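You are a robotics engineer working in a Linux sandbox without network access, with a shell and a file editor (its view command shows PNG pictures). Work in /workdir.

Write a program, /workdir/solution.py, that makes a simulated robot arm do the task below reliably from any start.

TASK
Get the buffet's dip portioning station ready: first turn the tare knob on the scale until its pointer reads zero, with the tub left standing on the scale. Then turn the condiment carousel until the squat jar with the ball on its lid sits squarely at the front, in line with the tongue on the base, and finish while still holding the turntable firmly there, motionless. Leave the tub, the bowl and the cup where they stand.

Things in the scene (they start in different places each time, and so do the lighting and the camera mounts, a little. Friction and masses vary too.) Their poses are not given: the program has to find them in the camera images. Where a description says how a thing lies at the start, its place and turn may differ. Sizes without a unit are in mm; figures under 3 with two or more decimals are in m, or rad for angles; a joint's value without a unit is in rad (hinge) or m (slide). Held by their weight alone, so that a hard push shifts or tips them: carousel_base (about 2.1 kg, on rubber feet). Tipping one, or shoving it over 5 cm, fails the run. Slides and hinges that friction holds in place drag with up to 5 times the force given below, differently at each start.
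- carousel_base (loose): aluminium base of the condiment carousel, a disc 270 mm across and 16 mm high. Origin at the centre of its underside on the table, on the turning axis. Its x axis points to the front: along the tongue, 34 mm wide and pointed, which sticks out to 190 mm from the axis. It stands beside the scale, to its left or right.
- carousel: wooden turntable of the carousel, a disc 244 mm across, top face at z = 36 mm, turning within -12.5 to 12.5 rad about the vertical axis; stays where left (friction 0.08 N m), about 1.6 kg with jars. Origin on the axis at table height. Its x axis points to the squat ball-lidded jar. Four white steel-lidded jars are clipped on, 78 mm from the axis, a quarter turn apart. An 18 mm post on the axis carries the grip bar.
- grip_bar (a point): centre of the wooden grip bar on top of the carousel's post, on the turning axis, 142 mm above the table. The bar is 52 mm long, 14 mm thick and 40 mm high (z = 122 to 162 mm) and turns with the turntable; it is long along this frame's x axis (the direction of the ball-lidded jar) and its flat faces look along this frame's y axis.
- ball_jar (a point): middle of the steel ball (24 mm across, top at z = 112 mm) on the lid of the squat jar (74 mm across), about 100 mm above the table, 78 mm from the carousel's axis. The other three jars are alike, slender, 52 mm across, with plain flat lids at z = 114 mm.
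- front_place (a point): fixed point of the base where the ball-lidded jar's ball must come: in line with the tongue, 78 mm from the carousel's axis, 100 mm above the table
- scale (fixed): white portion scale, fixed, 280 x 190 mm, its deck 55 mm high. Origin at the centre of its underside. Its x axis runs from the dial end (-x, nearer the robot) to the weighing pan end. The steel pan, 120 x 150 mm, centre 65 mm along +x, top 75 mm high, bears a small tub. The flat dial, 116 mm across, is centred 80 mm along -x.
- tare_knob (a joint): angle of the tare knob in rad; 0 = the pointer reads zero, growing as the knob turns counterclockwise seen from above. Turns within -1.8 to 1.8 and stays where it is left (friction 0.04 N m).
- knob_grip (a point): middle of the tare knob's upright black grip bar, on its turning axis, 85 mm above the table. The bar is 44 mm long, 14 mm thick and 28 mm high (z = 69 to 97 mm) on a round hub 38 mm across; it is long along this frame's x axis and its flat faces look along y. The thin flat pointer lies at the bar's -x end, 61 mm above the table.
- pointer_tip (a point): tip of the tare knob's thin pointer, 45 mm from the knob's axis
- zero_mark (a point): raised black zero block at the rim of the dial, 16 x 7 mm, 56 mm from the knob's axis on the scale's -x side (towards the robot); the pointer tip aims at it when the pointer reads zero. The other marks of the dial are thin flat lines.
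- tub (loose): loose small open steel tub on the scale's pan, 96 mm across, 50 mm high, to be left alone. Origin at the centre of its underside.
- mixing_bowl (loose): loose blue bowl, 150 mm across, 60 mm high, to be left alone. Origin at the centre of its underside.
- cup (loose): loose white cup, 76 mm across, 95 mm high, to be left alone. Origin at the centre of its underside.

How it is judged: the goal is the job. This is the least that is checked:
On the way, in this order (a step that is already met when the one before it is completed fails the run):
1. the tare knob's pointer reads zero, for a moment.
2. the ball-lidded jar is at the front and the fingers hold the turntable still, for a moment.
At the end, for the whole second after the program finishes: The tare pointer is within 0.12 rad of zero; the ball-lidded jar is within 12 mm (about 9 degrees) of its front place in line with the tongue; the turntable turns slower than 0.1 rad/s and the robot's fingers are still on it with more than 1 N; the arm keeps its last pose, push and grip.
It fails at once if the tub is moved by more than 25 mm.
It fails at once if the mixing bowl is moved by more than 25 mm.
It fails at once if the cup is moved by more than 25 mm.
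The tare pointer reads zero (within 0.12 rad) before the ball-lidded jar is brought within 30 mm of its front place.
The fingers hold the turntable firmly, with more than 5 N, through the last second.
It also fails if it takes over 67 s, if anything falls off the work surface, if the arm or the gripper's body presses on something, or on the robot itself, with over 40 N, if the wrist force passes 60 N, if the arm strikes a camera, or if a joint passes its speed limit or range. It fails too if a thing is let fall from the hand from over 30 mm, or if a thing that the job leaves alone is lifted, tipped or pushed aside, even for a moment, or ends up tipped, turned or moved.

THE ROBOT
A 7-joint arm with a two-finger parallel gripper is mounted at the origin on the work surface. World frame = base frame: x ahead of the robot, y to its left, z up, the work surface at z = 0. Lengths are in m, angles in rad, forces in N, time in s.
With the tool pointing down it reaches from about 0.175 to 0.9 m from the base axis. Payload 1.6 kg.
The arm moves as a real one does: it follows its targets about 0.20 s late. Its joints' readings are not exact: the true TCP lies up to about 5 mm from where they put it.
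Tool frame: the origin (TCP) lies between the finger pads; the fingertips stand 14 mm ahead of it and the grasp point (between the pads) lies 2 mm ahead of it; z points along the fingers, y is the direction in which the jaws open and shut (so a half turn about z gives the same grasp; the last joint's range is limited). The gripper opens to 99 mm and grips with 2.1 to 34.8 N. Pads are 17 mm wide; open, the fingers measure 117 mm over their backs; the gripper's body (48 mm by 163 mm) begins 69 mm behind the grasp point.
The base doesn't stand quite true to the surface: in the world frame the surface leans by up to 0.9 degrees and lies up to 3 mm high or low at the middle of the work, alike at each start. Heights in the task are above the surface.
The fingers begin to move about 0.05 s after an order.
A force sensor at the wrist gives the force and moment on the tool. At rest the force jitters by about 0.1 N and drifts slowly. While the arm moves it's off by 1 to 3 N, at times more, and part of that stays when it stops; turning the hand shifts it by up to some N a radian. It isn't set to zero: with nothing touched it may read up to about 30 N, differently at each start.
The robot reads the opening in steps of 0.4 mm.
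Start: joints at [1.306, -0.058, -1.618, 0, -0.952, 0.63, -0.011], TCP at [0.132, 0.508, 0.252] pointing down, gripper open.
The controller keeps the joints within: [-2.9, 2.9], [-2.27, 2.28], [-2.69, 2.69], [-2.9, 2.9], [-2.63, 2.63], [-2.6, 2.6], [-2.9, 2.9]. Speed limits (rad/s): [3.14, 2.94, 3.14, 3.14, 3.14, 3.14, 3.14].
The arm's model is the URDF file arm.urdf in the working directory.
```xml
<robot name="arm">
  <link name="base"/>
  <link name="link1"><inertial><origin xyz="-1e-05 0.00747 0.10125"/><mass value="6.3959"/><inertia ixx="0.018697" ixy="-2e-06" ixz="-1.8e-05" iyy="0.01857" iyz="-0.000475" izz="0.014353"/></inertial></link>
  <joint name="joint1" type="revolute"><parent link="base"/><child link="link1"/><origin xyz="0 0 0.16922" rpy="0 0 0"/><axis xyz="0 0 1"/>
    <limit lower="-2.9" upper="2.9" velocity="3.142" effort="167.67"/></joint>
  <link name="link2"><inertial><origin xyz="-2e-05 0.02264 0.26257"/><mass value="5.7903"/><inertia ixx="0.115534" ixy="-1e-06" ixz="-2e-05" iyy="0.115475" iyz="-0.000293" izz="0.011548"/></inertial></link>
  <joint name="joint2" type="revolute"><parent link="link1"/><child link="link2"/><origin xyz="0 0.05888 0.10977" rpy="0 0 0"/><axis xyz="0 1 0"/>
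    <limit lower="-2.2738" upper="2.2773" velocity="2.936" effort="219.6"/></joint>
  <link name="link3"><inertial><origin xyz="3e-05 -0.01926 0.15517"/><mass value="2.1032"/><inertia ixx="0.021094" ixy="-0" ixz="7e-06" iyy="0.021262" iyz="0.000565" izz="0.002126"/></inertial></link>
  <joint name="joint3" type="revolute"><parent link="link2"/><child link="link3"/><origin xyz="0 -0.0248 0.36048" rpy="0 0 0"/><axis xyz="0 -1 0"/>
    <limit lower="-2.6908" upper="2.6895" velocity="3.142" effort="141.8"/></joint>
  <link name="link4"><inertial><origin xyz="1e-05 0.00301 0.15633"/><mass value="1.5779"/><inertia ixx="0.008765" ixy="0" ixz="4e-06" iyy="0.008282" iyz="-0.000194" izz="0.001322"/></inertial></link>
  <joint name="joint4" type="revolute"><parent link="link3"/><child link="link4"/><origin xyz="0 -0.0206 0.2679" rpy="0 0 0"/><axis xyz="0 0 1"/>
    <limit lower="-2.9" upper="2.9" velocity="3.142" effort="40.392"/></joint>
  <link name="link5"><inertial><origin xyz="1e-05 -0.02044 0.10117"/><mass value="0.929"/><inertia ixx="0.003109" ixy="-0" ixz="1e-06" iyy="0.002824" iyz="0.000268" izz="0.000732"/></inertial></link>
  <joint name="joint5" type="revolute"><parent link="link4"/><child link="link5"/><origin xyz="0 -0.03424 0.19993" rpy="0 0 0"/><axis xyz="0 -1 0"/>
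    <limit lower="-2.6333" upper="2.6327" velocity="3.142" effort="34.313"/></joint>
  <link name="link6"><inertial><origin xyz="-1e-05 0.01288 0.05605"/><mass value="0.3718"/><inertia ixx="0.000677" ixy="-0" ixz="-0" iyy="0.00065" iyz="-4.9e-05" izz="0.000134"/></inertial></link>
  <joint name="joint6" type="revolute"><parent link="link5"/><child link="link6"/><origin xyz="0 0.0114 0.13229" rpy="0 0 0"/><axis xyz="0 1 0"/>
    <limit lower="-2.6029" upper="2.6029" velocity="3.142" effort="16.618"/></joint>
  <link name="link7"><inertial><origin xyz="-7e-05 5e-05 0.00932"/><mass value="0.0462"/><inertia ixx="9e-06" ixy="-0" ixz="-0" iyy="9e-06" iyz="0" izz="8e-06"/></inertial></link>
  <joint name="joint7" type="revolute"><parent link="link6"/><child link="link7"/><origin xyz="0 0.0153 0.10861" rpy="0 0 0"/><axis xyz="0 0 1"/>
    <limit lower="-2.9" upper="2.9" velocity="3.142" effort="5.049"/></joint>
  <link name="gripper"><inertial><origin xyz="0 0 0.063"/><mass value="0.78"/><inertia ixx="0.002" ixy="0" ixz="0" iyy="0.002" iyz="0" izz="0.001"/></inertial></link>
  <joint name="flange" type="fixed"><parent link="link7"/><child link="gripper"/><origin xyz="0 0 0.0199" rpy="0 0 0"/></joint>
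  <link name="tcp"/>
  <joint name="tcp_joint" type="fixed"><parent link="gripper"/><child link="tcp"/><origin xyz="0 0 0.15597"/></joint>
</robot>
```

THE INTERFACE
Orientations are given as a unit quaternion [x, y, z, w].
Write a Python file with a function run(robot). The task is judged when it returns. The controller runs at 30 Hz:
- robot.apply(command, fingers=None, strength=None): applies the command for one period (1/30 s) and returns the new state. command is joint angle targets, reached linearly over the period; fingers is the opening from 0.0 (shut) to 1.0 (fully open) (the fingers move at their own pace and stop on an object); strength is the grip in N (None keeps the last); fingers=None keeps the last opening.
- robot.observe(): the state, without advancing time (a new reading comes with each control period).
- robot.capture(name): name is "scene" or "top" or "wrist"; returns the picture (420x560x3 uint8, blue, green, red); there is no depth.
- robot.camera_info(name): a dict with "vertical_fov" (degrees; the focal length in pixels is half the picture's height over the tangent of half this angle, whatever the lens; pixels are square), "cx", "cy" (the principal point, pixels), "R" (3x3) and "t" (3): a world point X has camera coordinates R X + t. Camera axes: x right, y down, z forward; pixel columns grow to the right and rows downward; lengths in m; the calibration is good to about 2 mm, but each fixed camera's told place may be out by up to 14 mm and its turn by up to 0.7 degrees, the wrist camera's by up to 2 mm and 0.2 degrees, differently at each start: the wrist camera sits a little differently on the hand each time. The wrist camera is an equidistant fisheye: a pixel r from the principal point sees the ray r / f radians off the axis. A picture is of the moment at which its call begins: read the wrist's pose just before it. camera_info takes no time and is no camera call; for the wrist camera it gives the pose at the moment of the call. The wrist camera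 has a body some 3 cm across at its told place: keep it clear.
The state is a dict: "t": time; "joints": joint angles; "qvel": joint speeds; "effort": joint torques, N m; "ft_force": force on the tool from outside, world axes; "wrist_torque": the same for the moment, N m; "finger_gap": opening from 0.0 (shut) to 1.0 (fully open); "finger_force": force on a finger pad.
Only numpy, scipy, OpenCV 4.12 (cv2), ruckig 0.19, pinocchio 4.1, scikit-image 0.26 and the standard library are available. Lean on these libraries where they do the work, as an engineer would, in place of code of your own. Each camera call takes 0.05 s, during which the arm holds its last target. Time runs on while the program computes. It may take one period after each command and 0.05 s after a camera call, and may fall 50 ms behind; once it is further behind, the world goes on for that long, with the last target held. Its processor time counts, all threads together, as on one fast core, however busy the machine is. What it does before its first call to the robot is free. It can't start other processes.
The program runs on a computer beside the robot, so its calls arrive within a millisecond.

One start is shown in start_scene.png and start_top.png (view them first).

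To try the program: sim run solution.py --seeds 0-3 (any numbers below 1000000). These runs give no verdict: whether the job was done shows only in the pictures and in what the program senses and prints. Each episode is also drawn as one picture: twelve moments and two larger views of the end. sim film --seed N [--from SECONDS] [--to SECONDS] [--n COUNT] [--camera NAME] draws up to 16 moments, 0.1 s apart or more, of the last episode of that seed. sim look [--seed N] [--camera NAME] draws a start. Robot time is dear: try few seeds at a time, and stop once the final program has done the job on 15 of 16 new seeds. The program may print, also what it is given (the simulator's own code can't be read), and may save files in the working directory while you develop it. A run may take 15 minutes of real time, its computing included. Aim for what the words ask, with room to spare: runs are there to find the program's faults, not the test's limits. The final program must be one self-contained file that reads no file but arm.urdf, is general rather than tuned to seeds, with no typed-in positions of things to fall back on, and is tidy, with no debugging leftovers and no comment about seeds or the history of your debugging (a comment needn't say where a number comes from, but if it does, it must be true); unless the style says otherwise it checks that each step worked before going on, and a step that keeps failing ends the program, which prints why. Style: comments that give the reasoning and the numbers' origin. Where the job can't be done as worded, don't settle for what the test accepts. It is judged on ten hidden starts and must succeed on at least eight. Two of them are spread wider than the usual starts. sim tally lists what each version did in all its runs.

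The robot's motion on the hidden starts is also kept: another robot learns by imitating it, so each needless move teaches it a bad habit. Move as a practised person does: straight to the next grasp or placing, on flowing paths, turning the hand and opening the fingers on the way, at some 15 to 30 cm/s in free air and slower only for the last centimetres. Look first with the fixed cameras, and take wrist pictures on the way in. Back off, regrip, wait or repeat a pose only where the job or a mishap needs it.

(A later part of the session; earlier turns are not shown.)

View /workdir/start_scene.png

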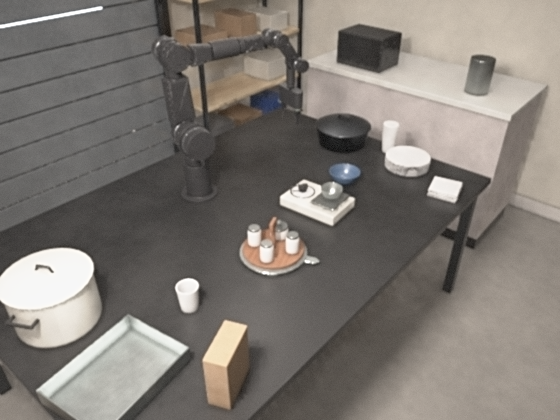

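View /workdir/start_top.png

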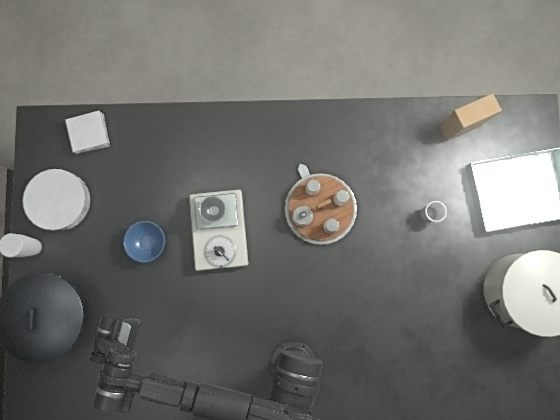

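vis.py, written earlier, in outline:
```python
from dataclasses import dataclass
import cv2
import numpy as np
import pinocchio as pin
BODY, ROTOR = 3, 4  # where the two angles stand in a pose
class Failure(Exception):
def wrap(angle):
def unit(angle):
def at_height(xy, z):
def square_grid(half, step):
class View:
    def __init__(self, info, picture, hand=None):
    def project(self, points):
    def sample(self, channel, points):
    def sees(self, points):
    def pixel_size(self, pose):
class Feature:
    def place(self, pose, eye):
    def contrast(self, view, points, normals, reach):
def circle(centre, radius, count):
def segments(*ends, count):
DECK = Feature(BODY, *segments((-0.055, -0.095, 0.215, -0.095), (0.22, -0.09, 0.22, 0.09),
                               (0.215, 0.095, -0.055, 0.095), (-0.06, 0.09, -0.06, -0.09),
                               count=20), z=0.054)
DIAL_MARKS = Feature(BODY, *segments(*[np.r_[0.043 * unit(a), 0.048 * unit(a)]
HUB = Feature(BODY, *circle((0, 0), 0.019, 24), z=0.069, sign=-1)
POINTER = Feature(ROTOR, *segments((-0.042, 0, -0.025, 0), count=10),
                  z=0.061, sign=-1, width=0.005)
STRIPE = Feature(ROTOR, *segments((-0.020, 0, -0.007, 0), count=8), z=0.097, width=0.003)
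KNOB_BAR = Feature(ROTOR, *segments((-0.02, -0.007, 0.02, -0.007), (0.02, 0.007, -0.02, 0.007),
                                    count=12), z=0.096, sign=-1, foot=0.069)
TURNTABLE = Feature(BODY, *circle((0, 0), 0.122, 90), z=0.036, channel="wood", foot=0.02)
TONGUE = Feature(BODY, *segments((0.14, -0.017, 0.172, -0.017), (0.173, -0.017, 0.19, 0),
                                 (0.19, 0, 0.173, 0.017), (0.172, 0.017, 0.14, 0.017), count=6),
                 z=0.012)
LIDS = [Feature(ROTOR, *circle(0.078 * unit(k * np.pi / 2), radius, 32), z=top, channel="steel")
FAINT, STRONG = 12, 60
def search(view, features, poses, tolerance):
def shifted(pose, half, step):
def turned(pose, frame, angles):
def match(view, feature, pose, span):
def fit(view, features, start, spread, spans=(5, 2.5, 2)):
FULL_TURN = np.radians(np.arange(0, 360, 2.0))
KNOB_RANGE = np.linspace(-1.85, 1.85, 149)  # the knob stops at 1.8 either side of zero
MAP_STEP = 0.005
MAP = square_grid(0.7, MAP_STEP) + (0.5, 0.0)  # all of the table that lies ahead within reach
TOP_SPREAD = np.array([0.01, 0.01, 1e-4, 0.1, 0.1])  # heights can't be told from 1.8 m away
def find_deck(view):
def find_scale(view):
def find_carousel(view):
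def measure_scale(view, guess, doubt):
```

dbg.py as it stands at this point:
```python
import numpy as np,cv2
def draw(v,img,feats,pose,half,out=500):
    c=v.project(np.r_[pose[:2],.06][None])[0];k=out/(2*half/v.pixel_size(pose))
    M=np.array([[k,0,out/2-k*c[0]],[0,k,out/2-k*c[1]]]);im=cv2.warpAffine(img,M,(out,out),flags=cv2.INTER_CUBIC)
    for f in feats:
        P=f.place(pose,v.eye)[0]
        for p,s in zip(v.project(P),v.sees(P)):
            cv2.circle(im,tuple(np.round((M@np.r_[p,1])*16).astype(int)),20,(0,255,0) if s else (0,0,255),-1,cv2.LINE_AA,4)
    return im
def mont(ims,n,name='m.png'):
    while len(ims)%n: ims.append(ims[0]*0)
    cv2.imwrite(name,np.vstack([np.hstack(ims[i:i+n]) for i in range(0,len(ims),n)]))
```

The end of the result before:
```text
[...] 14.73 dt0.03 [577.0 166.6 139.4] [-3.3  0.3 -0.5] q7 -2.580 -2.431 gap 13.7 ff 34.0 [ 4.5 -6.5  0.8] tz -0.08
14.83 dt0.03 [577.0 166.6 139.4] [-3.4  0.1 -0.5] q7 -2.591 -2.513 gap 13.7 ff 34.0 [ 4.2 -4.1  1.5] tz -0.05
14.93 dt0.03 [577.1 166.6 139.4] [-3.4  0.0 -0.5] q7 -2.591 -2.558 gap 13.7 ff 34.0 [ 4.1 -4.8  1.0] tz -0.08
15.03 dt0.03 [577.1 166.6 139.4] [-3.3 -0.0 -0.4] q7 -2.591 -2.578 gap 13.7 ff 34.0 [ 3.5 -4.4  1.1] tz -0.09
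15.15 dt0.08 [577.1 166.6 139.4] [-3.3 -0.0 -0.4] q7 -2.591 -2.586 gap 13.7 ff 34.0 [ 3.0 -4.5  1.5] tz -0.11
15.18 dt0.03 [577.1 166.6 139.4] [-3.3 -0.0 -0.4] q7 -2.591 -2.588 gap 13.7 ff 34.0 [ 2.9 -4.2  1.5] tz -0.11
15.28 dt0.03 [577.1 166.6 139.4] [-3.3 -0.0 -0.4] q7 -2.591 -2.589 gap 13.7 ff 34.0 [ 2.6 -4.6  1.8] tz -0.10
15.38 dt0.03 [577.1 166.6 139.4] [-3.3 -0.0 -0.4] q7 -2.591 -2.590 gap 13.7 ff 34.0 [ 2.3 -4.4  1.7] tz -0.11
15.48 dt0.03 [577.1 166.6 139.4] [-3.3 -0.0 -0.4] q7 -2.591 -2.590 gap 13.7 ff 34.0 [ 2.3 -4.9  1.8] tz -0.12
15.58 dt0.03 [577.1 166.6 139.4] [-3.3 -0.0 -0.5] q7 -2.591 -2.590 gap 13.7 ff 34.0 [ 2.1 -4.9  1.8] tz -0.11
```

View /workdir/pics/film_6_15.png

```bash
cd /workdir; cat > t4.py <<'E'
import vis,pickle,glob,time,sys
from vis import *
from dbg import *
np.set_printoptions(precision=3,suppress=True,linewidth=170)
m=pin.buildModelFromUrdf('arm.urdf');D=m.createData();F=m.getFrameId('tcp')
of=vis.fit;last=[]
def f2(*a,**k):
    r=of(*a,**k);last.append((r[0],np.round(r[1],2)));return r
vis.fit=f2
A=[]
for f in sorted(glob.glob('data/r_*'))[int(sys.argv[1]):]:
    d=pickle.load(open(f,'rb'));print(f)
    for (n,st,info,img),(name,g,doubt,ok,p) in zip([x for x in d['pics'] if x[0]=='wrist'],d['ups']):
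        pin.framesForwardKinematics(m,D,st['joints']);v=View(info,img,(D.oMf[F].copy(),st['finger_gap']*.099));last.clear()
        k='knob' in name;r=(measure_scale if k else measure_carousel)(v,g,doubt);p=last[-1][0]
        print(' ',r is not None,p[:3]*1000,round(wrap(p[3]-p[4]),3),*[l[1] for l in last],'tcpz',round(D.oMf[F].translation[2],3))
        A.append(draw(v,img,[DECK,DIAL_MARKS,POINTER,STRIPE,KNOB_BAR] if k else [TURNTABLE,TONGUE,*LIDS],p,.08 if k else .18,450))
mont(A[-16:],4)
E
python3 t4.py -1
```

View /workdir/m.png

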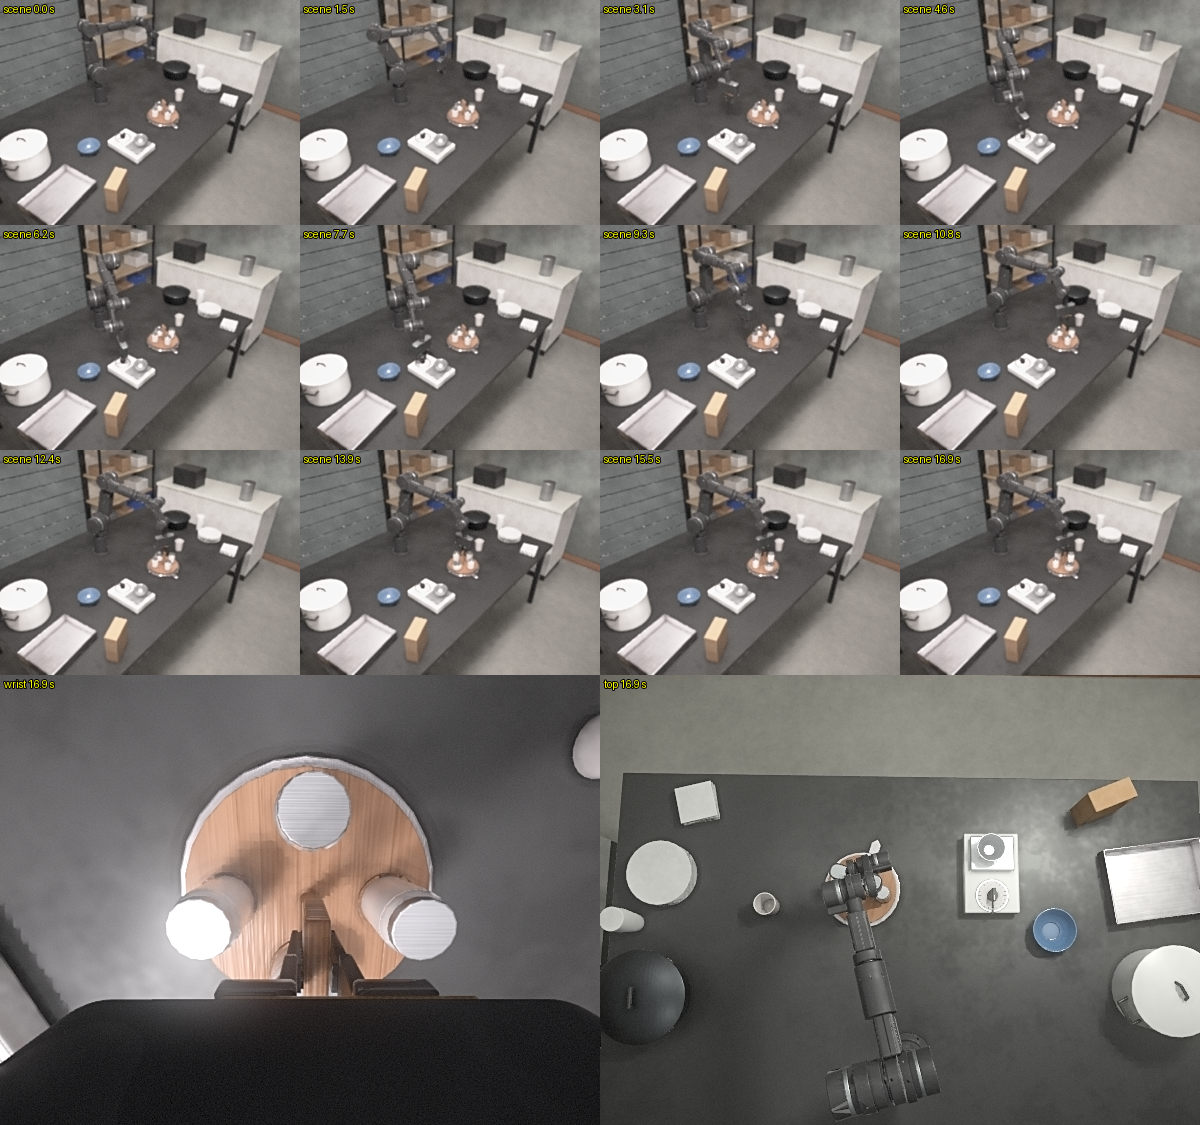

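```text
data/r_1799215348.022.pkl
  True [ 563.529 -284.035   -4.923] -1.207 [0.54 0.75] [0.52 0.97] [0.9  1.   0.33] tcpz 0.204
  True [ 562.217 -286.32     0.156] -0.01 [0.38 0.67] [0.26 0.84] [0.9  1.   0.33] tcpz 0.148
  True [576.504 169.355  -6.618] -2.983 [0.44 1.   0.34 0.59 0.38 0.47] tcpz 0.23
  True [579.218 164.815  -2.034] 0.016 [0.3  0.   0.   0.38 0.5  0.31] tcpz 0.14
```

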